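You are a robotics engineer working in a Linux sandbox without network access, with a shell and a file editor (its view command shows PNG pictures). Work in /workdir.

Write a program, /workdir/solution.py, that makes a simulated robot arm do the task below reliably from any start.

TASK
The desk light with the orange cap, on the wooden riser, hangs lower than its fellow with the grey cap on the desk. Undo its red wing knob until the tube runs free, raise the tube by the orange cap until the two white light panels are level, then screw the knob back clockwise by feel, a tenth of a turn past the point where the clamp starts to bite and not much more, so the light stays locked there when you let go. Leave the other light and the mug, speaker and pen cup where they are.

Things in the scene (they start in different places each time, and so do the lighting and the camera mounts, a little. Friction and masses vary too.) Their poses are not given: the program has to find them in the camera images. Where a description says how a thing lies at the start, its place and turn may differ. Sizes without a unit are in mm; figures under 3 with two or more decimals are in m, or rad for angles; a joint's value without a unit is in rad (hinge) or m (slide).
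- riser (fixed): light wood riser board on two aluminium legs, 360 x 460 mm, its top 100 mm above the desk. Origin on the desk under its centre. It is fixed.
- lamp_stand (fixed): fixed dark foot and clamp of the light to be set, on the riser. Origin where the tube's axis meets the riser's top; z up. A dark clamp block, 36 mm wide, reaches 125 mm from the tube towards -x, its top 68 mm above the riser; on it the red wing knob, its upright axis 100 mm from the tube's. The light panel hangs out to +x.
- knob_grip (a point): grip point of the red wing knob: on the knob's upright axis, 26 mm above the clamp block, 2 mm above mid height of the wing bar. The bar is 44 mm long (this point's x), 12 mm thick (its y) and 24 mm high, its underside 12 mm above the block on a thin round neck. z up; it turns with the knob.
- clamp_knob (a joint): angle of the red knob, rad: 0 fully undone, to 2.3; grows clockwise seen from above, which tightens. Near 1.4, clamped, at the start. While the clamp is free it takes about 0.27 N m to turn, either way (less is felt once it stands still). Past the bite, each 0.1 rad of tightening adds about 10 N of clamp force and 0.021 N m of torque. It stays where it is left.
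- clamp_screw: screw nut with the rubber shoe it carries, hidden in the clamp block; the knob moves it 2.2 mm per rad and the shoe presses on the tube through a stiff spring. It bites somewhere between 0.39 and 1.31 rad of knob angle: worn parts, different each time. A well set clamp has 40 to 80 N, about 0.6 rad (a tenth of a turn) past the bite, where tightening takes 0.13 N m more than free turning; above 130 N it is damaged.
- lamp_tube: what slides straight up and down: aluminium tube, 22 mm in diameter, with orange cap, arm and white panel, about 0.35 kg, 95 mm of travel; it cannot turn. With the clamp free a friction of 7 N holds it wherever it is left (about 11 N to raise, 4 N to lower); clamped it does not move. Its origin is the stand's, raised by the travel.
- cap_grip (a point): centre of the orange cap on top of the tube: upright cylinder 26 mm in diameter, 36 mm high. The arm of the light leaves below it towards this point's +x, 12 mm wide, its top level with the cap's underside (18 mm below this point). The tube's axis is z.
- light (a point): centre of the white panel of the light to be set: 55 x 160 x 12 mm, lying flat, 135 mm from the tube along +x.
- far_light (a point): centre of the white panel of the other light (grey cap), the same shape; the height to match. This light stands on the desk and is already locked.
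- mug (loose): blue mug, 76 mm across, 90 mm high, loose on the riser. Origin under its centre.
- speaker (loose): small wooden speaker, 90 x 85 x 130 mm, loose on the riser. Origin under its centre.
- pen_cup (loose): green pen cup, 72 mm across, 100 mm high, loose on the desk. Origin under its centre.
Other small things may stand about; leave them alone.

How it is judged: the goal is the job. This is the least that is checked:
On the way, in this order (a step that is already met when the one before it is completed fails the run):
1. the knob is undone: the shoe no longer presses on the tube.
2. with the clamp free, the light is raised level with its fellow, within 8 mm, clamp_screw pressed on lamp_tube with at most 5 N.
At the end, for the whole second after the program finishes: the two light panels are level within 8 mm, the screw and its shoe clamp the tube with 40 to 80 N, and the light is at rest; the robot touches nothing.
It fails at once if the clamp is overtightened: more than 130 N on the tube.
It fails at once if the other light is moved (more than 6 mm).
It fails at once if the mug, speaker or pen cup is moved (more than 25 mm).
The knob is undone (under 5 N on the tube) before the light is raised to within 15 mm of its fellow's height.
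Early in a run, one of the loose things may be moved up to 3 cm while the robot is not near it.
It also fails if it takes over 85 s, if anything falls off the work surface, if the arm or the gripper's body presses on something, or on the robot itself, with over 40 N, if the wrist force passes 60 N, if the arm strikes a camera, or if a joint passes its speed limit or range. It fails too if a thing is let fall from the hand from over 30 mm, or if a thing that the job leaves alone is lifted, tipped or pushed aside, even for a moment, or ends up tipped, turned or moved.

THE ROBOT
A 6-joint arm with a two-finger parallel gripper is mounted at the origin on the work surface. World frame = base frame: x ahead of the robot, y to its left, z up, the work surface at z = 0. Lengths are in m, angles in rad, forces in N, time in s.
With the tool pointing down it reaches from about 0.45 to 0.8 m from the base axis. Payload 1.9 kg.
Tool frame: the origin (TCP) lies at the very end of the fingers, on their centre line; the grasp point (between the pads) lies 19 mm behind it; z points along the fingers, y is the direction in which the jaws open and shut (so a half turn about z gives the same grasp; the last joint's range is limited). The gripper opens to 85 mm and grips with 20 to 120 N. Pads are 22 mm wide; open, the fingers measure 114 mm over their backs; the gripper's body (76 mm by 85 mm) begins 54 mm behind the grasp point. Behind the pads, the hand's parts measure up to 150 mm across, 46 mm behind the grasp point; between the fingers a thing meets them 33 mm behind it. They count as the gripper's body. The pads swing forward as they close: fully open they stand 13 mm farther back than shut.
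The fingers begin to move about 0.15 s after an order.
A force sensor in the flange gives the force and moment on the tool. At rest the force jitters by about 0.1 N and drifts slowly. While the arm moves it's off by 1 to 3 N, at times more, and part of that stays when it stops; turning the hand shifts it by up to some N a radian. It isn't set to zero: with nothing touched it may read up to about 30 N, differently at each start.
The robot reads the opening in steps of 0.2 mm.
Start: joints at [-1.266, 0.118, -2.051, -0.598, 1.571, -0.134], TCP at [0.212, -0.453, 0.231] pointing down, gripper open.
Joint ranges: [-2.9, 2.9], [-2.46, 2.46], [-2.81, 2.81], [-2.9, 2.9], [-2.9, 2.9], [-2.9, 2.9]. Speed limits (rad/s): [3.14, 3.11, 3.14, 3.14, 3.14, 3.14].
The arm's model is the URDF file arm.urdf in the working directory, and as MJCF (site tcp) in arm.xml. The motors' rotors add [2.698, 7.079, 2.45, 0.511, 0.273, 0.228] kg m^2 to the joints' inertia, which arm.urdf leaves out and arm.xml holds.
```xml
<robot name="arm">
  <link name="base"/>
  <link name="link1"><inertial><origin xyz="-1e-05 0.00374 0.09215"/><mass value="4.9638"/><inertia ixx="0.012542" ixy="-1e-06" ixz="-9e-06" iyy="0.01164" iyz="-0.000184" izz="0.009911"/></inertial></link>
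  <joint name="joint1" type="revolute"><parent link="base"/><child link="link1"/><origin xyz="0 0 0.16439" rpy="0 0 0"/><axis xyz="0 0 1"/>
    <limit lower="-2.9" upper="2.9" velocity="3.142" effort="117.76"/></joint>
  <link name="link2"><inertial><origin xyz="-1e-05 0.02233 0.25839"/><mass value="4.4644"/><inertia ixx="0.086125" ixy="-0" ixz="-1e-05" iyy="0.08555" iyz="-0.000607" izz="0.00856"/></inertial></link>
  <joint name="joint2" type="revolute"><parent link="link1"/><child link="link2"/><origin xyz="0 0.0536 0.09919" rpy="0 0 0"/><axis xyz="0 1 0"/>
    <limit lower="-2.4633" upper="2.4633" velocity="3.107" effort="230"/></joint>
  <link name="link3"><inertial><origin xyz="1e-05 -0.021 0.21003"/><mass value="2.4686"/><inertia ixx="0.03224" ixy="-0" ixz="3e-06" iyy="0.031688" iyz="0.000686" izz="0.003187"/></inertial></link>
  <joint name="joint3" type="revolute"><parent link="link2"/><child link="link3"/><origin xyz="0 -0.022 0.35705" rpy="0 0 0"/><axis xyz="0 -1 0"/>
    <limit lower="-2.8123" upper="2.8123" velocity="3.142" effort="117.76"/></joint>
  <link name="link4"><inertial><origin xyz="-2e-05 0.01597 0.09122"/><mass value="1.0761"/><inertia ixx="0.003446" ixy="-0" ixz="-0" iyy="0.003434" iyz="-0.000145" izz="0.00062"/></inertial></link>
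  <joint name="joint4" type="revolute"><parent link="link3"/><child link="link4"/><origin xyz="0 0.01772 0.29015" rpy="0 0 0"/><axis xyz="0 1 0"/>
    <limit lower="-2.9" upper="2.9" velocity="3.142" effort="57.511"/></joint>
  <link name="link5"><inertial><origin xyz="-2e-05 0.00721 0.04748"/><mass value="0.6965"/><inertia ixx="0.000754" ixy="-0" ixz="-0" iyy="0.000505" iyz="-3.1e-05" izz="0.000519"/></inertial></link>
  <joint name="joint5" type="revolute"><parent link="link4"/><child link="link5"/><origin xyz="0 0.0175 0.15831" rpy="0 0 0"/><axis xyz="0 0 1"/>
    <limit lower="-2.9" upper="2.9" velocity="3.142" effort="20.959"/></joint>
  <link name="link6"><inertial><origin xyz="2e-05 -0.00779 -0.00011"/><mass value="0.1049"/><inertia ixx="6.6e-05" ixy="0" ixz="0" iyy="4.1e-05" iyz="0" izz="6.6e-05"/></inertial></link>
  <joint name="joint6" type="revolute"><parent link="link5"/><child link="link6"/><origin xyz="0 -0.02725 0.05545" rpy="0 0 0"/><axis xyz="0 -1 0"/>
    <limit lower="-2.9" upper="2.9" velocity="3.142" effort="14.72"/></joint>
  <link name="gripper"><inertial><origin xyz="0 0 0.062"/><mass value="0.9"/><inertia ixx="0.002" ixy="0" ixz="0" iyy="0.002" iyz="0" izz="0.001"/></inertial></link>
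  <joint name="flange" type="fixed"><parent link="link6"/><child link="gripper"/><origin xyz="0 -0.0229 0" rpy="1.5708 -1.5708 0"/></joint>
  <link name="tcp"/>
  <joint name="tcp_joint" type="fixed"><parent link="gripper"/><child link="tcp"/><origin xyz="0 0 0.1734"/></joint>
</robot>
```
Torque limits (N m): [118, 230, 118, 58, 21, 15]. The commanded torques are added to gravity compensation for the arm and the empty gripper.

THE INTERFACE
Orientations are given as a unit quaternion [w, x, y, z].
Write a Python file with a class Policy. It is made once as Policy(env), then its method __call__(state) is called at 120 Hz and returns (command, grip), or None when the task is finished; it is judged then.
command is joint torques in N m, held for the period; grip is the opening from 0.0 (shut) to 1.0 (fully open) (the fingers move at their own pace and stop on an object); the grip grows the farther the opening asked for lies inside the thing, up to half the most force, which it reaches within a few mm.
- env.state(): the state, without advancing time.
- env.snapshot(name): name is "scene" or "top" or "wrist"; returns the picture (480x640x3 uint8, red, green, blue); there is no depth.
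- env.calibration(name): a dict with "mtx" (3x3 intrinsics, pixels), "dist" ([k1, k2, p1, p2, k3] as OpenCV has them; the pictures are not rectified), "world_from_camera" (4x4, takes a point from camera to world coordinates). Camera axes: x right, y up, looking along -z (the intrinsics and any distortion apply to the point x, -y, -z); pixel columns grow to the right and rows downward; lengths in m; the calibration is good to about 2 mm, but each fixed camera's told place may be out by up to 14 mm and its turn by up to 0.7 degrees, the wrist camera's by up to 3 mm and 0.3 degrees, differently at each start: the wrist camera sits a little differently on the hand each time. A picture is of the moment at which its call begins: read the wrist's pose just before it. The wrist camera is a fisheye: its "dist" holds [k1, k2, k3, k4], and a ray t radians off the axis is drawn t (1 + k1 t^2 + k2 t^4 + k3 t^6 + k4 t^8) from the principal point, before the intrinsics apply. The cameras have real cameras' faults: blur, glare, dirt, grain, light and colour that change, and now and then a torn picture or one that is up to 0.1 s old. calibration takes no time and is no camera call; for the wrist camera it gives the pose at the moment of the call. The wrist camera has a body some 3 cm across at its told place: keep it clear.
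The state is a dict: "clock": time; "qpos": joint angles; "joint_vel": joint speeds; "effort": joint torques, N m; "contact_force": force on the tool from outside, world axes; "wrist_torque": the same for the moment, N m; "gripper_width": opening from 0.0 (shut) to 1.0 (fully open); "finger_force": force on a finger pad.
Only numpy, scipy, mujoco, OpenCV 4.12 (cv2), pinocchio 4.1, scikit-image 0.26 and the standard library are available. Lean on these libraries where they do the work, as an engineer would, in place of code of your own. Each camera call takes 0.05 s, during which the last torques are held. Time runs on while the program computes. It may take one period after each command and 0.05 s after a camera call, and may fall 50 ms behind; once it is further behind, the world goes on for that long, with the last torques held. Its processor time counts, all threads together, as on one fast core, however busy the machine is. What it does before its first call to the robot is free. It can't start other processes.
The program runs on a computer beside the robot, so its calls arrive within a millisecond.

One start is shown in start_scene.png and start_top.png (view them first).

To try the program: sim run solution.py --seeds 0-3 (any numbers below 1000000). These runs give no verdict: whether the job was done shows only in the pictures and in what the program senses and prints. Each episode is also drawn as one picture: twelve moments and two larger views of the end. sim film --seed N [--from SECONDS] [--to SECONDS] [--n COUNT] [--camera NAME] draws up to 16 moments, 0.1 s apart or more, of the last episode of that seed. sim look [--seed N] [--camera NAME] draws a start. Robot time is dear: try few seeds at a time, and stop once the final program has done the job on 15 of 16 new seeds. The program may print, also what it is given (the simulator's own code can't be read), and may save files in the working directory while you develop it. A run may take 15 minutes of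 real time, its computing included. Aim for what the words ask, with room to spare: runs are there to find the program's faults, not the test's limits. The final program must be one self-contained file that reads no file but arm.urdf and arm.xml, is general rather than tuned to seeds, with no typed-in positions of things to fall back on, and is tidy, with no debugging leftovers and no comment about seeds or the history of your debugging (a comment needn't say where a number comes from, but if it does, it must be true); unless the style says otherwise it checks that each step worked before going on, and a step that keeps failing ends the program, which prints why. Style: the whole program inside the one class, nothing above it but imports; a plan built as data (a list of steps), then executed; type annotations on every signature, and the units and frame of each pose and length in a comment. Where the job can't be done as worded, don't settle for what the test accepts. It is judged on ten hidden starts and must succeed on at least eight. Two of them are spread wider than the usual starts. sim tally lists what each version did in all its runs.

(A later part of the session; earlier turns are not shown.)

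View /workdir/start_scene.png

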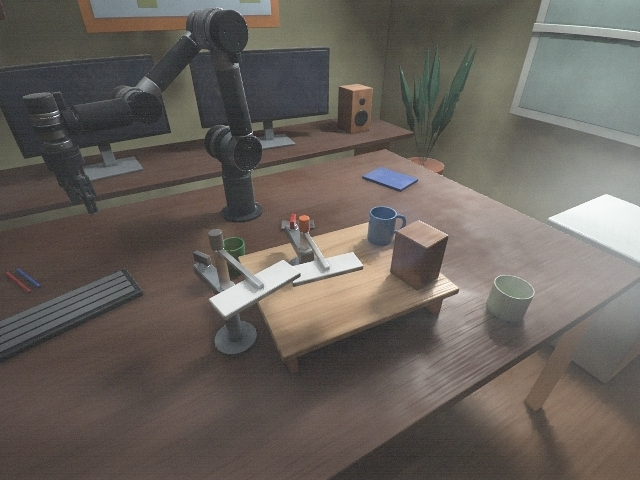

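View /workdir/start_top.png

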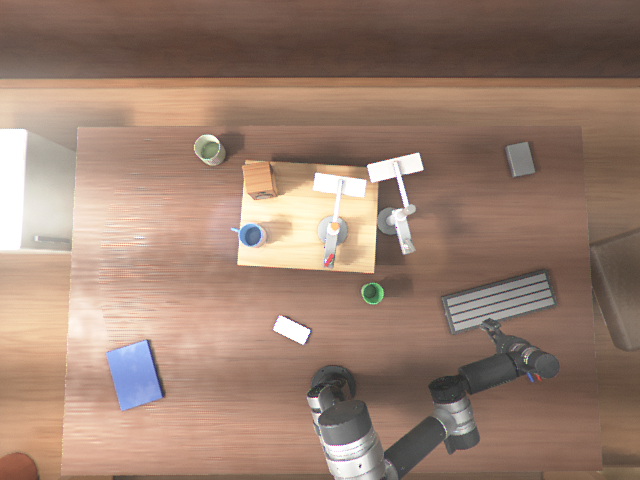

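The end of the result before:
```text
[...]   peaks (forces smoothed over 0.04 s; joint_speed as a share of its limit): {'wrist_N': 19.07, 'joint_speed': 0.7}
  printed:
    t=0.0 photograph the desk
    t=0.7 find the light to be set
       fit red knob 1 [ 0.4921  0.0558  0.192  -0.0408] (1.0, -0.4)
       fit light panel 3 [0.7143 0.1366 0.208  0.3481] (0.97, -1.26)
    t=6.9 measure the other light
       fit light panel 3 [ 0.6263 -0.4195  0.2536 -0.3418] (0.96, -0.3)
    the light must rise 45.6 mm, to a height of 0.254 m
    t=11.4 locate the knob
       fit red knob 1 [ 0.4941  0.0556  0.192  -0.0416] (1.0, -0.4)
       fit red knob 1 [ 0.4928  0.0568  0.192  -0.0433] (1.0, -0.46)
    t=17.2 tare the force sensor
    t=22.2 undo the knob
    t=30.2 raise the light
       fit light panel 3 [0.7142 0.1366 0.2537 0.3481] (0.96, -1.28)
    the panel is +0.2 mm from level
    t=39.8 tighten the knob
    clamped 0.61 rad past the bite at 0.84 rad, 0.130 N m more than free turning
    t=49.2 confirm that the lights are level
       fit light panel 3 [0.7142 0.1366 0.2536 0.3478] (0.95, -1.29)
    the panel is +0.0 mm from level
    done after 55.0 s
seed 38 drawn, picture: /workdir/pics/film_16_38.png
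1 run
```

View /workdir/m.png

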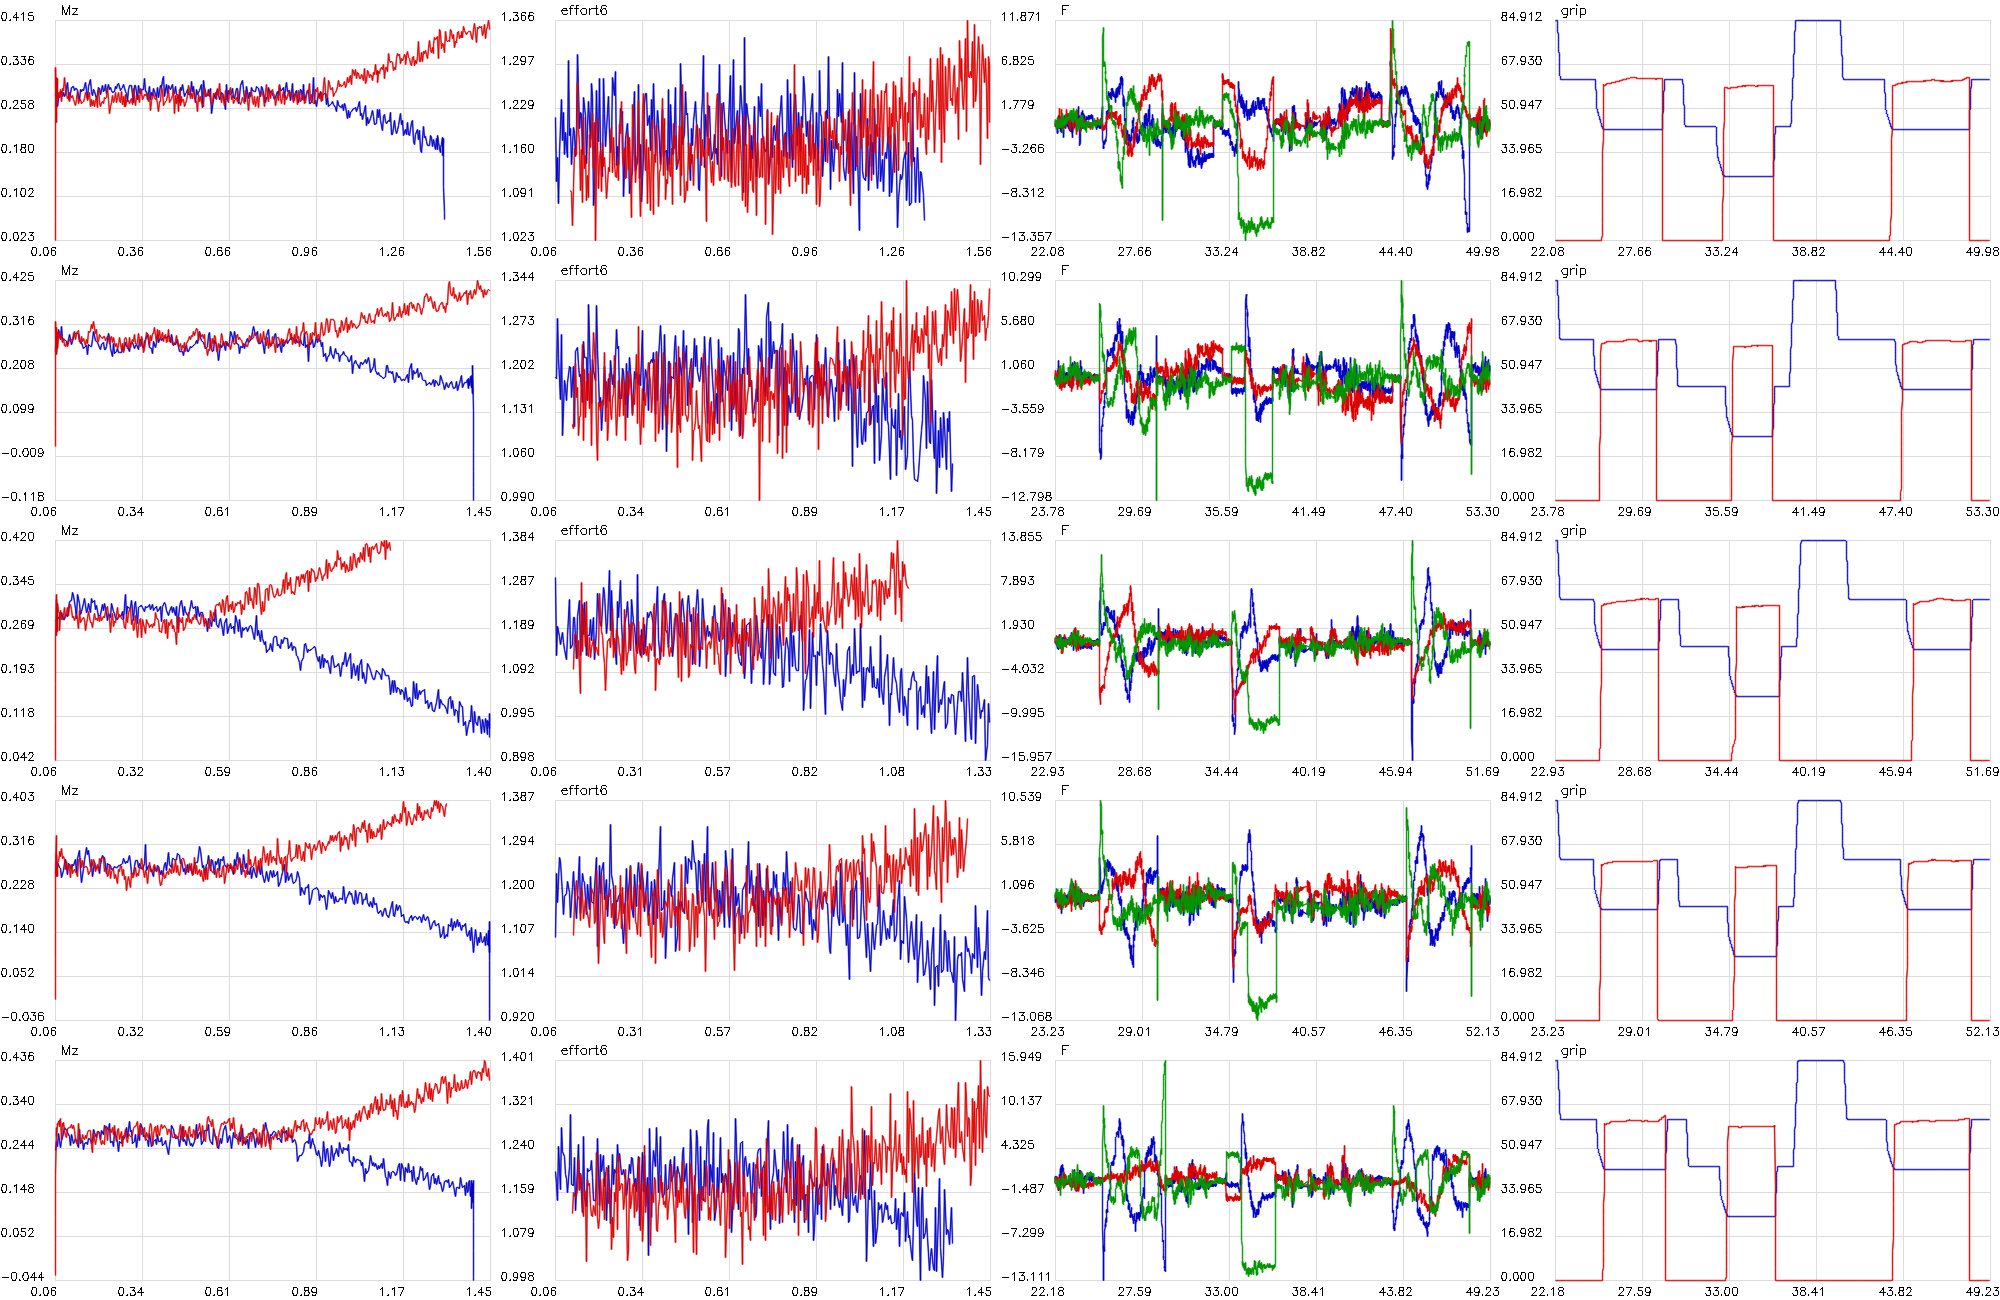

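```bash
cd /workdir; python - <<'E'
import pickle,glob,numpy as np,itertools
from solution import Policy
np.set_printoptions(precision=3,suppress=True,linewidth=200)
q0=np.array([-1.266,0.118,-2.051,-0.598,1.571,-0.134])
class Env:
    def state(s): return dict(qpos=q0)
    def calibration(s,n): return dict(world_from_camera=np.eye(4))
P=Policy(Env())
for f in sorted(glob.glob('data/r_*')):
    D=pickle.load(open(f,'rb')); L=D['L']; U=L[L[:,2]<0]; T=L[L[:,2]>0]
    if not len(T): continue
    P.camera_mount=D['mount']; P.knob=D['knob']; P.panel=D['panel']; ax=P._tube_axis()
    cams=np.array([(P._tool_pose(q)@D['mount'])[:3,3] for q in L[L[:,1]>=7][::4,18:24]]); top=D['panel'][2]+.05
    d=np.hypot(np.maximum(np.linalg.norm(cams[:,:2]-ax,axis=1)-.013,0),np.maximum(cams[:,2]-top,0))
    print('slope',np.polyfit(U[-70:-3,3],-U[-70:-3,7],1)[0].round(3),'cam-cap',d.min().round(3),'max|q6|',abs(L[:,23]).max().round(2),'track',(1e3*abs(L[:,12:15]-L[:,15:18]).max(0)).round(1))
bad=0
for r,az,yr in itertools.product((.36,.45,.55,.65),(-.3,.4,.9),np.arange(-1.6,1.0,.15)):
    h=P._heading(az+yr); P.knob=np.r_[r*P._heading(az)[:2],.192,az+yr-.4]; P.panel=np.r_[P.knob[:2]+.235*h[:2],.275,az+yr]
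    try:
        P.undone_yaw=P._choose_knob_grip()
        for o in (0,.07,-.07): P._panel_viewing_pose(P.panel,o)
        for up in (az-1.3,az+1.3): P._viewing_pose(np.r_[P.knob[:2],.48],P.knob[:3],up)
        assert P._solve(P._down_pose(np.r_[P._tube_axis(),.37],az+yr)) is not None
        P._viewing_pose(P.knob[:3]+.08*P._heading(az)+[0,0,.39],P.knob[:3]+.08*P._heading(az),az)
    except (P.Failed,AssertionError) as e: print(r,az,yr.round(2),repr(e))
for r in (.8,.85,.9,.95):
    pl=np.r_[r*P._heading(-.55)[:2],.29,.3]
    print(r,[round(r-np.linalg.norm((P._panel_viewing_pose(pl,o)@P.camera_mount)[:2,3]),3) for o in (0,.07,-.07)])
E
awk 'length>100{print FILENAME": "FNR": "length}' solution.py; cat solution.py
```

```text
slope -0.019 cam-cap 0.193 max|q6| 1.76 track [1.2 1.2 1.6]
slope 0.013 cam-cap 0.064 max|q6| 2.68 track [1.3 1.1 1. ]
slope -0.011 cam-cap 0.075 max|q6| 1.84 track [1.3 1.  1.4]
slope 0.023 cam-cap 0.062 max|q6| 2.8 track [1.2 1.3 1.3]
slope -0.095 cam-cap 0.07 max|q6| 2.21 track [1.3 0.9 1.4]
slope -0.004 cam-cap 0.095 max|q6| 1.84 track [1.3 1.6 1.2]
slope 0.017 cam-cap 0.086 max|q6| 1.99 track [1.1 0.9 1.2]
slope 0.03 cam-cap 0.063 max|q6| 2.17 track [1.3 1.2 1.1]
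0.8 [np.float64(0.0), np.float64(0.051), np.float64(0.006)]
0.85 [np.float64(0.02), np.float64(0.051), np.float64(0.026)]
0.9 [np.float64(0.06), np.float64(0.051), np.float64(0.066)]
0.95 [np.float64(0.1), np.float64(0.091), np.float64(0.106)]
solution.py: 269: 102
solution.py: 553: 102
solution.py: 560: 101
solution.py: 642: 103
solution.py: 662: 101
solution.py: 747: 101
solution.py: 759: 106
from collections.abc import Callable, Generator, Iterator
from itertools import count, product
from typing import Any, NamedTuple

import cv2
import mujoco
import numpy as np
from scipy import ndimage, optimize, special


class Policy:
    """Undoes the desk light's clamp, raises the light level with its fellow, and clamps it again.

    Units are m, rad, s, N and N m. Unless a comment says otherwise, everything is in the world
    frame, and a yaw is anticlockwise about world z, seen from above.
    A "pose" is a 4x4 matrix, world from tool (or from camera), with its translation in m.
    A "place" is the [x, y, z, yaw] of an upright solid's centre, in m and rad, world frame.
    Actions are generators that yield once per control period.
    """

    class Failed(Exception):
        """A step did not work; the message says why."""

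    class Step(NamedTuple):
        name: str
        action: Callable[[], Iterator[None]]
        tries: int

    class View(NamedTuple):
        image: np.ndarray  # RGB, float
        mtx: np.ndarray  # intrinsics, pixels
        dist: np.ndarray  # four coefficients for a fisheye, else five
        pose: np.ndarray  # world from camera, m

    class Solid(NamedTuple):
        """An upright box with rounded edges."""

        name: str
        size: tuple[float, float, float]  # m, along its own x, y, z
        white: bool  # white, or else red

    # The lights.
    PANEL = Solid("light panel", (0.055, 0.160, 0.012), True)
    KNOB = Solid("red knob", (0.044, 0.012, 0.024), False)
    ROUNDING = 0.003  # m, radius of their edges; estimated from wrist pictures
    CAP_WIDTH = 0.026  # m
    KNOB_Z = 0.192  # m, world: middle of the wing bar, 24 mm over the block on the riser
    KNOB_TO_TUBE = 0.100  # m, along the lamp's x
    TUBE_TO_PANEL = 0.135  # m, along the lamp's x
    CAP_OVER_PANEL = 0.032  # m, world z, centre to centre; measured in wrist pictures
    TRAVEL = 0.095  # m, of the tube along world z
    LEVEL_AIM = 0.003  # m, world z: a larger difference between the panels is corrected
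    LEVEL_LIMIT = 0.008  # m, world z

    # The clamp. Knob angles are in rad, clockwise from fully undone.
    START_ANGLE = 1.4
    FREE_ANGLE = 0.06  # well before the earliest bite, just short of the end stop
    LEAST_ANGLE = -0.05  # the hand's sweep is planned from here ...
    MOST_ANGLE = 1.98  # ... to here, a little more than the latest bite plus PAST_BITE
    PAST_BITE = 0.6
    SET_TORQUE = 0.13  # N m more than free turning, at PAST_BITE
    TORQUE_SLOPE = 0.21  # N m per rad past the bite
    JAM_TORQUE = 0.6  # N m

    # The robot.
    PERIOD = 1 / 120  # s
    BANDWIDTH = np.array([25.0, 25.0, 28.0, 35.0, 35.0, 40.0])  # rad/s, per joint
    FRICTION = np.array([4.5, 6.5, 3.8, 1.8, 0.7, 0.55])  # N m, per joint, fed forward
    FULL_OPENING = 0.085  # m, between the pads
    CLEAR_Z = 0.42  # m, world: the TCP travels at least this high, above both lights
    OVER_CAP = 0.045  # m, world z: a TCP this far over the cap's centre is clear of the lamp
    VIEW_HEIGHT = 0.28  # m, world z: wrist camera over a panel being measured
    BUMP_FORCE = 25.0  # N

    def __init__(self, env: Any) -> None:
        cv2.setNumThreads(1)
        self.env = env
        self.model = mujoco.MjModel.from_xml_path("arm.xml")
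        self.model.opt.gravity[:] = 0  # the robot compensates gravity itself
        self.data = mujoco.MjData(self.model)
        self.state = env.state()
        self.start_q = np.array(self.state["qpos"])  # rad
        self.q = self.start_q.copy()  # rad, joint reference
        self.last_q = self.q.copy()  # rad
        self.last_speed = np.zeros(6)  # rad/s
        self.error_sum = np.zeros(6)  # rad s
        self.coasting = False  # no torque: joint friction holds the arm still
        self.opening = self.FULL_OPENING  # m, asked of the gripper
        self.release_opening = self.FULL_OPENING  # m, that frees what is held
        # Tool from wrist camera, m.
        self.camera_mount = (np.linalg.inv(self._tool_pose(self.q))
                             @ env.calibration("wrist")["world_from_camera"])

        self.fixed_views: list[Policy.View] = []
        self.visited: list[np.ndarray] = []  # m, world x and y of the candidates looked at
        self.knob = self.panel = self.far_panel = np.full(4, np.nan)  # places
        self.knob_angle = self.START_ANGLE
        self.undone_yaw = np.nan  # rad, world: the hand's yaw on the knob at knob angle 0
        self.tare = np.zeros((1, 4))  # polynomials in knob angle: force x, y, z, moment z
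        self.zero = np.zeros(4)  # N and N m, world: what is left of the offset after the tare

        self.plan = [
            self.Step("photograph the desk", self._survey, 1),
            self.Step("find the light to be set", self._find_lamp, 3),
            self.Step("measure the other light", self._measure_far_light, 3),
            self.Step("locate the knob", self._locate_knob, 2),
            self.Step("tare the force sensor", self._tare_sensor, 2),
            self.Step("undo the knob", self._undo_knob, 2),
            self.Step("raise the light", self._raise_light, 3),
            self.Step("tighten the knob", self._tighten_knob, 2),
            self.Step("confirm that the lights are level", self._confirm_level, 2),
        ]
        self.execution = self._execute()

    def __call__(self, state: dict[str, Any]) -> tuple[np.ndarray, float] | None:
        self.state = state
        try:
            next(self.execution)
        except StopIteration:
            return None
        return self._torques(), self.opening / self.FULL_OPENING

    def _execute(self) -> Iterator[None]:
        """Runs the plan. After a failure the hand backs off and the step is tried again."""
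        for step in self.plan:
            for attempt in range(1, step.tries + 1):
                try:
                    yield from step.action()
                    break
                except self.Failed as reason:
                    print(f"{step.name}, try {attempt} of {step.tries}: {reason}")
                try:
                    yield from self._let_go()
                    yield from self._rise(self.CLEAR_Z)
                except self.Failed as reason:
                    print(f"stopped: could not back off: {reason}")
                    return
            else:
                print(f"stopped: could not {step.name}")
                return
        print(f"done after {self.state['clock']:.1f} s")

    # ---------------------------------------------------------------- steps

    def _survey(self) -> Iterator[None]:
        """Takes the fixed cameras' pictures while the arm is still out of their way."""
        for camera in ("top", "scene"):
            self.fixed_views.append((yield from self._photograph(camera)))

    def _find_lamp(self) -> Iterator[None]:
        """Finds the knob in the fixed cameras, then knob and panel with the wrist camera."""
        rough = self._next_candidate(self.KNOB, self.KNOB_Z)
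        outward = self._bearing(rough)
        aim = rough[:3] + 0.08 * self._heading(outward)  # m, world
        eye = aim + [0, 0, 0.39]  # m, world: high enough to see the whole lamp
        yield from self._travel(self._viewing_pose(eye, aim, outward))
        view = yield from self._photograph("wrist")
        rough = self._locate(view, self.KNOB, rough, reach=0.06, turn=np.pi / 2)
        self.knob = self._fit([view], self.KNOB, rough)

        # The panel lies on a circle about the knob and faces away from it.
        radius = self.KNOB_TO_TUBE + self.TUBE_TO_PANEL  # m
        heights = self.KNOB_Z + np.arange(0, 0.05, 0.01)  # m, world z
        places = [np.r_[self.knob[:2] + radius * self._heading(yaw)[:2], z, yaw]
                  for z, yaw in product(heights, outward + np.arange(-2.0, 2.0, 0.04))]
        tint = self._tint(view, self.PANEL)
        contrasts = [self._contrast(view, tint, place) for place in places]
        self.panel = yield from self._measure_panel(places[np.argmax(contrasts)], reach=0.025)
        self._require_one_lamp(self.knob, tolerance=0.015)

    def _measure_far_light(self) -> Iterator[None]:
        rough = self._next_candidate(self.PANEL, self.panel[2] + 0.6 * self.TRAVEL)
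        self.far_panel = yield from self._measure_panel(rough, reach=0.05)
        rise = self.far_panel[2] - self.panel[2]  # m, world z
        if not self.LEVEL_LIMIT < rise < self.TRAVEL + self.LEVEL_LIMIT:
            raise self.Failed(f"the panel found is {1000 * rise:+.0f} mm from the one to be set")
        print(f"the light must rise {1000 * rise:.1f} mm, to a height of {self.far_panel[2]:.3f} m")

    def _locate_knob(self) -> Iterator[None]:
        """Looks twice, with the hand turned nearly opposite ways so that mount errors cancel."""
        self.undone_yaw = self._choose_knob_grip()
        outward = self._bearing(self.knob)
        side = np.sign(self._wrap(self._hand_yaw(self.START_ANGLE / 2) - outward))
        eye = np.r_[self.knob[:2], self._hover_z() + 0.19]  # m, world: fingers above the cap
        places = []
        for up in (outward - 1.3 * side, outward + 1.3 * side):
            aim = self.knob[:3] - 0.02 * self._heading(up)  # m, world
            yield from self._travel(self._viewing_pose(eye, aim, up))
            view = yield from self._photograph("wrist")
            rough = self._locate(view, self.KNOB, self.knob, reach=0.015)
            places.append(self._fit([view], self.KNOB, rough))
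        knob = np.mean(places, axis=0)  # place
        self._require_one_lamp(knob, tolerance=0.01)
        self.knob = knob
        self.undone_yaw = self._choose_knob_grip()

    def _tare_sensor(self) -> Iterator[None]:
        """The sensor's offset changes as the hand turns: records it in the air above the knob."""
        tip = np.r_[self.knob[:2], self._hover_z()]  # m, world
        yield from self._move_joints(self._down_pose(tip, self._hand_yaw(self.LEAST_ANGLE)))
        yield from self._wait(0.2)
        angles, readings = [], []
        for _ in self._move_line(self._down_pose(tip, self._hand_yaw(self.MOST_ANGLE)), 3.5):
            angles.append(self._hand_angle())
            readings.append(self._raw_wrench())
            yield
        self.tare = np.polyfit(angles, readings, 4)
        scatter = np.std(np.polyval(self.tare[:, 3], angles) - np.array(readings)[:, 3])  # N m
        if scatter > 0.04:
            raise self.Failed(f"the moment scatters by {scatter:.3f} N m with nothing touched")

    def _undo_knob(self) -> Iterator[None]:
        yield from self._grip_knob()
        yield from self._turn_free()
        yield from self._let_go()

    def _raise_light(self) -> Iterator[None]:
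        """Moves the cap by the measured difference in height, then measures the panel again."""
        rise = self.far_panel[2] - self.panel[2]  # m, world z
        if abs(rise) > self.LEVEL_AIM:
            # The fingertips stay 7 mm above the cap's underside, and so above the light's arm.
            tip = np.r_[self._tube_axis(), self.panel[2] + self.CAP_OVER_PANEL - 0.011]  # m, world
            yield from self._grip(self._down_pose(tip, self.panel[3]), self.CAP_WIDTH)
            yield from self._slide_tube(rise)
            yield from self._let_go()
        yield from self._require_level(self.LEVEL_AIM)

    def _tighten_knob(self) -> Iterator[None]:
        """Turns clockwise until the torque has been climbing for a tenth of a turn."""
        yield from self._grip_knob()
        if self.knob_angle > 2 * self.FREE_ANGLE:  # the bite can only be felt from the free side
            yield from self._turn_free()
        angles, torques = [], []
        past = extra = 0.0  # rad past the bite, and N m more than free turning
        for torque in self._turn_knob(0.4, self.MOST_ANGLE):
            if torque > self.JAM_TORQUE:
                raise self.Failed(f"the knob jams at {self.knob_angle:.2f} rad")
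            angles.append(self.knob_angle)
            torques.append(torque)
            if len(angles) > 60 and len(angles) % 4 == 0:
                past, extra = self._fit_bite(np.array(angles), np.array(torques))
            if (past / self.PAST_BITE + extra / self.SET_TORQUE) / 2 >= 1:
                break
            yield
        felt = (f"{past:.2f} rad past the bite at {self.knob_angle - past:.2f} rad, "
                f"{extra:.3f} N m more than free turning")
        if abs(past - self.PAST_BITE) > 0.15 or abs(extra - self.SET_TORQUE) > 0.035:
            raise self.Failed(f"the clamp feels wrong: {felt}")
        print(f"clamped {felt}")
        yield from self._wait(0.2)
        yield from self._let_go()

    def _confirm_level(self) -> Iterator[None]:
        yield from self._require_level(self.LEVEL_LIMIT)
        yield from self._wait(0.3)

    def _require_level(self, tolerance: float) -> Iterator[None]:
        """Measures the panel; fails unless it is within `tolerance` (m, world z) of the other."""
        self.panel = yield from self._measure_panel(self.panel, reach=0.02)
        gap = self.panel[2] - self.far_panel[2]  # m, world z
        seen = f"the panel is {1000 * gap:+.1f} mm from level"
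        if abs(gap) > tolerance:
            raise self.Failed(seen)
        print(seen)

    def _require_one_lamp(self, knob: np.ndarray, tolerance: float) -> None:
        """Fails unless the place `knob` is within `tolerance` (m) of where the panel puts it."""
        radius = self.KNOB_TO_TUBE + self.TUBE_TO_PANEL  # m
        miss = np.linalg.norm((self.panel[:3] - radius * self._heading(self.panel[3]) - knob[:3])[:2])
        if miss > tolerance:
            raise self.Failed(f"the knob is {1000 * miss:.0f} mm from where the panel puts it")

    # ---------------------------------------------------------------- knob and tube

    def _tube_axis(self) -> np.ndarray:
        """The x and y (m, world) of tube and cap, on the line from the knob to the panel."""
        towards = self._heading(self._bearing(self.panel - self.knob))
        return self.knob[:2] + self.KNOB_TO_TUBE * towards[:2]

    def _choose_knob_grip(self) -> float:
< truncated lines 300-549 >
...gh
        for lift in lifts:
            slope = np.array(np.gradient(self._plan_view(view, solid, grid, rough[2] + lift)))
            slope /= np.linalg.norm(slope, axis=0) + 6
            inflow = -np.gradient(slope[0], axis=0) - np.gradient(slope[1], axis=1)
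            inflow = cv2.GaussianBlur(inflow, (0, 0), 1.0)
            for yaw, body in zip(yaws, bodies):
                score = np.where(too_far, -np.inf, cv2.filter2D(inflow, -1, body))
                if score.max() > best:
                    best = score.max()
                    place = np.r_[grid.reshape(-1, 2)[np.argmax(score)], rough[2] + lift, yaw]
        return place

    def _plan_view(self, view: View, solid: Solid, grid: np.ndarray, z: float) -> np.ndarray:
        """The tint for `solid` at the points `grid` (x, y) at height `z`; both m, world."""
        points = np.c_[grid.reshape(-1, 2), np.full(grid.size // 2, z)]  # m, world
        pixels = self._project(view, points).reshape(grid.shape).astype(np.float32)
        tint = self._tint(view, solid)
        if not solid.white:  # red, but not the orange of the cap or of wood
            tint = np.maximum(tint - np.abs(view.image[..., 1] - view.image[..., 2]), 0)
        return cv2.remap(tint, pixels, None, cv2.INTER_LINEAR, borderMode=cv2.BORDER_REPLICATE)

    def _footprint(self, solid: Solid, yaw: float, cell: float) -> np.ndarray:
        """How far (m) the points of a grid of `cell` (m) about `solid` lie outside it, from above."""
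        span = cell * np.ceil(0.7 * max(solid.size) / cell)  # m
        axes = np.c_[self._heading(yaw), self._heading(yaw + np.pi / 2)][:2]
        local = self._grid(np.zeros(2), span, span, cell) @ axes  # m, solid's frame
        return np.max(np.abs(local) - np.array(solid.size[:2]) / 2, axis=2)

    def _contrast(self, view: View, tint: np.ndarray, place: np.ndarray) -> float:
        """How much of the outline of a panel at `place` is brighter inside than outside, -1 to 1."""
        corners = np.array([[-1, -1], [1, -1], [1, 1], [-1, 1]])
        ring = np.linspace(corners, np.roll(corners, 1, axis=0), 10).reshape(-1, 2)
        samples = []
        for margin in (-0.007, 0.007):  # m, outwards
            points = np.c_[ring * (np.array(self.PANEL.size[:2]) / 2 + margin), np.zeros(len(ring))]
            samples.append(self._sample(tint, self._project(view, self._put(points, place))))
        return np.mean(np.tanh((samples[0] - samples[1]) / 15))

    def _fit(self, views: list[View], solid: Solid, place: np.ndarray) -> np.ndarray:
        """Refines `place` until the outline of `solid` lies on the edges in all views.

        Only a panel's height is fitted; the knob keeps the height it is given.
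        """
        tints = [self._tint(view, solid) for view in views]
        # The unknowns: the place, and by how many pixels blur and shading move all edges outwards.
        start = np.r_[place, 0.0]
        prior = np.array([0, 0, 30 if solid.white else 1e5, 0, 1.0])

        def misfit(x: np.ndarray) -> np.ndarray:
            gaps = [np.sum((self._project(view, self._put(points, x)) - found) * normals, axis=1)
                    for view, (points, normals, found) in zip(views, edges)]
            return np.r_[np.concatenate(gaps) + x[4], prior * (x - start)]

        x = start
        for window in (8, 6, 4, 3):  # pixels
            searches = [self._find_edges(view, tint, solid, x, window)
                        for view, tint in zip(views, tints)]
            edges = [edge for edge, _ in searches]
            if min(len(points) for points, _, _ in edges) < 10:
                raise self.Failed(f"the {solid.name} is not to be seen")
            result = optimize.least_squares(misfit, x, loss="soft_l1", f_scale=window / 8,
                                            x_scale=[1e-3, 1e-3, 1e-3, 1e-2, 1], max_nfev=12)
            x = result.x
        share = np.sum(np.abs(result.fun[:-5]) < 1.5) / sum(sought for _, sought in searches)
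        if share < 0.5:
            raise self.Failed(f"only {share:.0%} of the {solid.name}'s outline fits the picture")
        return x[:4]

    def _find_edges(self, view: View, tint: np.ndarray, solid: Solid, place: np.ndarray,
                    window: float) -> tuple[tuple[np.ndarray, np.ndarray, np.ndarray], int]:
        """Looks for the edge of `solid` up to `window` pixels to either side of its outline.

        Returns, where there is one: the outline's points (m, solid's frame, without the rounding),
        its outward normals and the pixels at which the points are seen; and how many were sought.
        """
        corners = (np.array(solid.size) / 2 - self.ROUNDING) * list(product((-1, 1), repeat=3))  # m
        seen = self._to_camera(view, self._put(corners, place))
        hull = cv2.convexHull((seen[:, :2] / seen[:, 2:]).astype(np.float32),
                              returnPoints=False).ravel()
        points, directions = [], []
        for a, b in zip(corners[hull], corners[np.roll(hull, 1)]):
            # A panel's sides may be lit or dark, so only the edges of its top can be trusted.
            if solid.white and min(a[2], b[2]) < 0:
                continue
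            number = int(np.ceil(np.linalg.norm(b - a) / 0.003))  # a point every 3 mm
            points += [a + (b - a) * (i + 0.5) / number for i in range(number)]
            directions += [b - a] * number
        points = np.array(points)
        world = self._put(points, place)
        pixels = self._project(view, world)
        along = self._project(view, self._put(points + 0.01 * np.array(directions), place)) - pixels
        normals = along[:, ::-1] * [1, -1] / np.linalg.norm(along, axis=1, keepdims=True)
        centre = self._project(view, place[None, :3])
        normals *= np.sign(np.sum((pixels - centre) * normals, axis=1, keepdims=True))
        rounding = self.ROUNDING * view.mtx[0, 0] / np.linalg.norm(world - view.pose[:3, 3], axis=1)
        offsets = np.arange(-window, window + 0.1, 0.25)
        lines = pixels[:, None] + (offsets + rounding[:, None])[..., None] * normals[:, None]
        fall = -4 * ndimage.gaussian_filter1d(self._sample(tint, lines), 2, order=1, mode="nearest")
        peak = np.argmax(fall, axis=1)
        good = (fall.max(axis=1) > 2) & (peak > 2) & (peak < len(offsets) - 3)
        found = pixels + offsets[peak, None] * normals
        return (points[good], normals[good], found[good]), len(points)

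    @staticmethod
    def _tint(view: View, solid: Solid) -> np.ndarray:
        """A one-channel picture in which `solid` is brighter than what lies around it."""
        red, green, blue = cv2.split(view.image)
        return np.minimum(np.minimum(red, green), blue) if solid.white else red - green

    @staticmethod
    def _sample(tint: np.ndarray, pixels: np.ndarray) -> np.ndarray:
        return ndimage.map_coordinates(tint, [pixels[..., 1], pixels[..., 0]], order=1, mode="nearest")

    @staticmethod
    def _to_camera(view: View, points: np.ndarray) -> np.ndarray:
        """Points (m) from the world to OpenCV's camera frame: x right, y down, z ahead."""
        return (points - view.pose[:3, 3]) @ view.pose[:3, :3] * [1, -1, -1]

    def _project(self, view: View, points: np.ndarray) -> np.ndarray:
        """The pixels at which `points` (m, world) are seen."""
        seen = self._to_camera(view, points)
        rays = seen[:, :2] / np.maximum(seen[:, 2:], 0.01)
        if len(view.dist) == 4:
            return cv2.fisheye.distortPoints(rays[None], view.mtx, view.dist)[0]
        rays = np.c_[np.clip(rays, -1.1, 1.1), np.ones(len(rays))]  # the lens model folds beyond
        return cv2.projectPoints(rays, np.zeros(3), np.zeros(3), view.mtx, view.dist)[0][:, 0]

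    # ---------------------------------------------------------------- geometry

    @staticmethod
    def _grid(centre: np.ndarray, span_x: float, span_y: float, cell: float) -> np.ndarray:
        """Points (x, y) `cell` apart, up to the spans from `centre`; all in m, in centre's frame."""
        xs, ys = (np.arange(-span, span + cell / 2, cell) for span in (span_x, span_y))
        return centre + np.stack(np.meshgrid(xs, ys, indexing="ij"), axis=2)

    def _put(self, points: np.ndarray, place: np.ndarray) -> np.ndarray:
        """Points (m) from the frame of a solid at `place` to the world."""
        cos, sin, _ = self._heading(place[3])
        return points @ np.array([[cos, sin, 0], [-sin, cos, 0], [0, 0, 1]]) + place[:3]

    def _down_pose(self, tip: np.ndarray, yaw: float) -> np.ndarray:
        """The tool pose pointing down, its TCP at `tip` (m, world) and its x towards `yaw`."""
        pose = np.eye(4)
        pose[:3] = np.c_[self._heading(yaw), self._heading(yaw - np.pi / 2), [0, 0, -1], tip]
        return pose

    @staticmethod
    def _heading(yaw: float) -> np.ndarray:
        return np.array([np.cos(yaw), np.sin(yaw), 0.0])

    @staticmethod
    def _bearing(vector: np.ndarray) -> float:
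        return float(np.arctan2(vector[1], vector[0]))

    @staticmethod
    def _wrap(angle: float) -> float:
        return (angle + np.pi) % (2 * np.pi) - np.pi

    # ---------------------------------------------------------------- motion

    def _wait(self, seconds: float) -> Iterator[None]:
        for _ in range(round(seconds / self.PERIOD)):
            yield

    def _ease(self, seconds: float) -> np.ndarray:
        """A minimum-jerk ramp from 0 to 1, one value per period."""
        return special.betainc(3, 3, np.linspace(0, 1, round(seconds / self.PERIOD) + 1)[1:])

    def _travel(self, pose: np.ndarray) -> Iterator[None]:
        """Goes to the tool pose; by way of CLEAR_Z if it is far enough to pass another light."""
        distance = np.linalg.norm(pose[:2, 3] - self._tool_pose(self.q)[:2, 3])  # m, world x and y
        if distance > 0.16:
            yield from self._rise(self.CLEAR_Z)
            above = pose.copy()
            above[2, 3] = self.CLEAR_Z
            drop = self.CLEAR_Z - pose[2, 3]  # m, world z
            if drop > 0.04 and self._solve(above) is not None:
                yield from self._move_joints(above)
        yield from self._move_joints(pose)

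    def _rise(self, z: float) -> Iterator[None]:
        """Lifts the TCP straight up to `z` (m, world), or as near to it as the arm reaches."""
        start = self._tool_pose(self.q)
        for lift in np.arange(z - start[2, 3], 0.005, -0.01):  # m, world z
            goal = start.copy()
            goal[2, 3] += lift
            if self._solve(goal) is not None:
                yield from self._move_line(goal, 0.4 + lift / 0.3)
                return

    def _move_joints(self, pose: np.ndarray) -> Iterator[None]:
        """Goes to the tool pose along a straight line in joint space."""
        start, goal = self.q, self._solve(pose)
        if goal is None:
            raise self.Failed("the pose is out of reach")
        sweep = np.abs(goal - start).max()  # rad
        free_force = self._raw_wrench()[:3]
        for share in self._ease(max(0.5, 0.85 * sweep, np.sqrt(1.1 * sweep))):
            self._guard(free_force, self.BUMP_FORCE)
            self.q = start + share * (goal - start)
            yield

    def _move_line(self, goal: np.ndarray, seconds: float,
                   most_force: float = BUMP_FORCE) -> Iterator[None]:
        """Takes the TCP straight to the tool pose `goal`, unless it meets `most_force` (N)."""
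        start = self._tool_pose(self.q)
        turn = cv2.Rodrigues(goal[:3, :3] @ start[:3, :3].T)[0]
        free_force = self._raw_wrench()[:3]
        for share in self._ease(seconds):
            self._guard(free_force, most_force)
            pose = start + share * (goal - start)
            pose[:3, :3] = cv2.Rodrigues(share * turn)[0] @ start[:3, :3]
            self._track(pose)
            yield

    def _guard(self, free_force: np.ndarray, most_force: float) -> None:
        """Fails if the force on the tool is more than `most_force` (N) from `free_force` (world)."""
        if np.linalg.norm(self._raw_wrench()[:3] - free_force) > most_force:
            raise self.Failed("the hand ran into something")

    def _track(self, pose: np.ndarray) -> None:
        """Sets the joint reference to a tool pose close to the present one."""
        q = self._refine(pose, self.q)
        if q is None:
            raise self.Failed("the path leaves the arm's reach")
        self.q = q

    def _solve(self, pose: np.ndarray) -> np.ndarray | None:
        """Joint angles (rad) for a tool pose, elbow and wrist as at the start; None if there are none."""
        guess = self.start_q.copy()
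        guess[0] = self._bearing(pose[:3, 3])
        guess[5] = self._wrap(guess[0] - self._bearing(pose[:3, 0]))
        q = self._refine(pose, guess)
        return q if q is not None and q[2] < -0.45 else None  # the elbow stays bent

    def _refine(self, pose: np.ndarray, q: np.ndarray) -> np.ndarray | None:
        """Newton's method from joint angles `q` (rad) to a tool pose, within the joints' ranges."""
        jacobian = np.zeros((6, 6))
        for _ in range(40):
            now = self._tool_pose(q)
            error = np.r_[pose[:3, 3] - now[:3, 3],
                          cv2.Rodrigues(pose[:3, :3] @ now[:3, :3].T)[0].ravel()]
            mujoco.mj_comPos(self.model, self.data)
            mujoco.mj_jacSite(self.model, self.data, jacobian[:3], jacobian[3:], 0)
            step = np.linalg.solve(jacobian.T @ jacobian + 1e-6 * np.eye(6), jacobian.T @ error)
            q = q + step / max(1, np.abs(step).max() / 0.3)
            if np.abs(error).max() < 1e-4:
                return q if np.all(np.abs(q) < self.model.jnt_range[:, 1] - 0.04) else None
        return None

    def _tool_pose(self, q: np.ndarray) -> np.ndarray:
        self.data.qpos[:] = q
        mujoco.mj_kinematics(self.model, self.data)
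        pose = np.eye(4)
        pose[:3] = np.c_[self.data.site_xmat[0].reshape(3, 3), self.data.site_xpos[0]]
        return pose

    def _torques(self) -> np.ndarray:
        """Computed-torque PID control (N m) towards the joint reference."""
        speed = (self.q - self.last_q) / self.PERIOD
        acceleration = np.clip((speed - self.last_speed) / self.PERIOD, -8, 8)
        self.last_q, self.last_speed = self.q, speed
        if self.coasting:
            self.error_sum[:] = 0
            return np.zeros(6)
        state = self.env.state()  # a camera call may have made self.state stale
        error = self.q - state["qpos"]
        self.error_sum = np.clip(self.error_sum + error * self.PERIOD, -0.003, 0.003)
        self.data.qpos[:], self.data.qvel[:] = state["qpos"], speed
        self.data.qacc[:] = (acceleration + self.BANDWIDTH ** 2 * (error + 4 * self.error_sum)
                             + 1.8 * self.BANDWIDTH * (speed - state["joint_vel"]))
        mujoco.mj_inverse(self.model, self.data)
        return self.data.qfrc_inverse + self.FRICTION * np.tanh(speed / 0.01)
```

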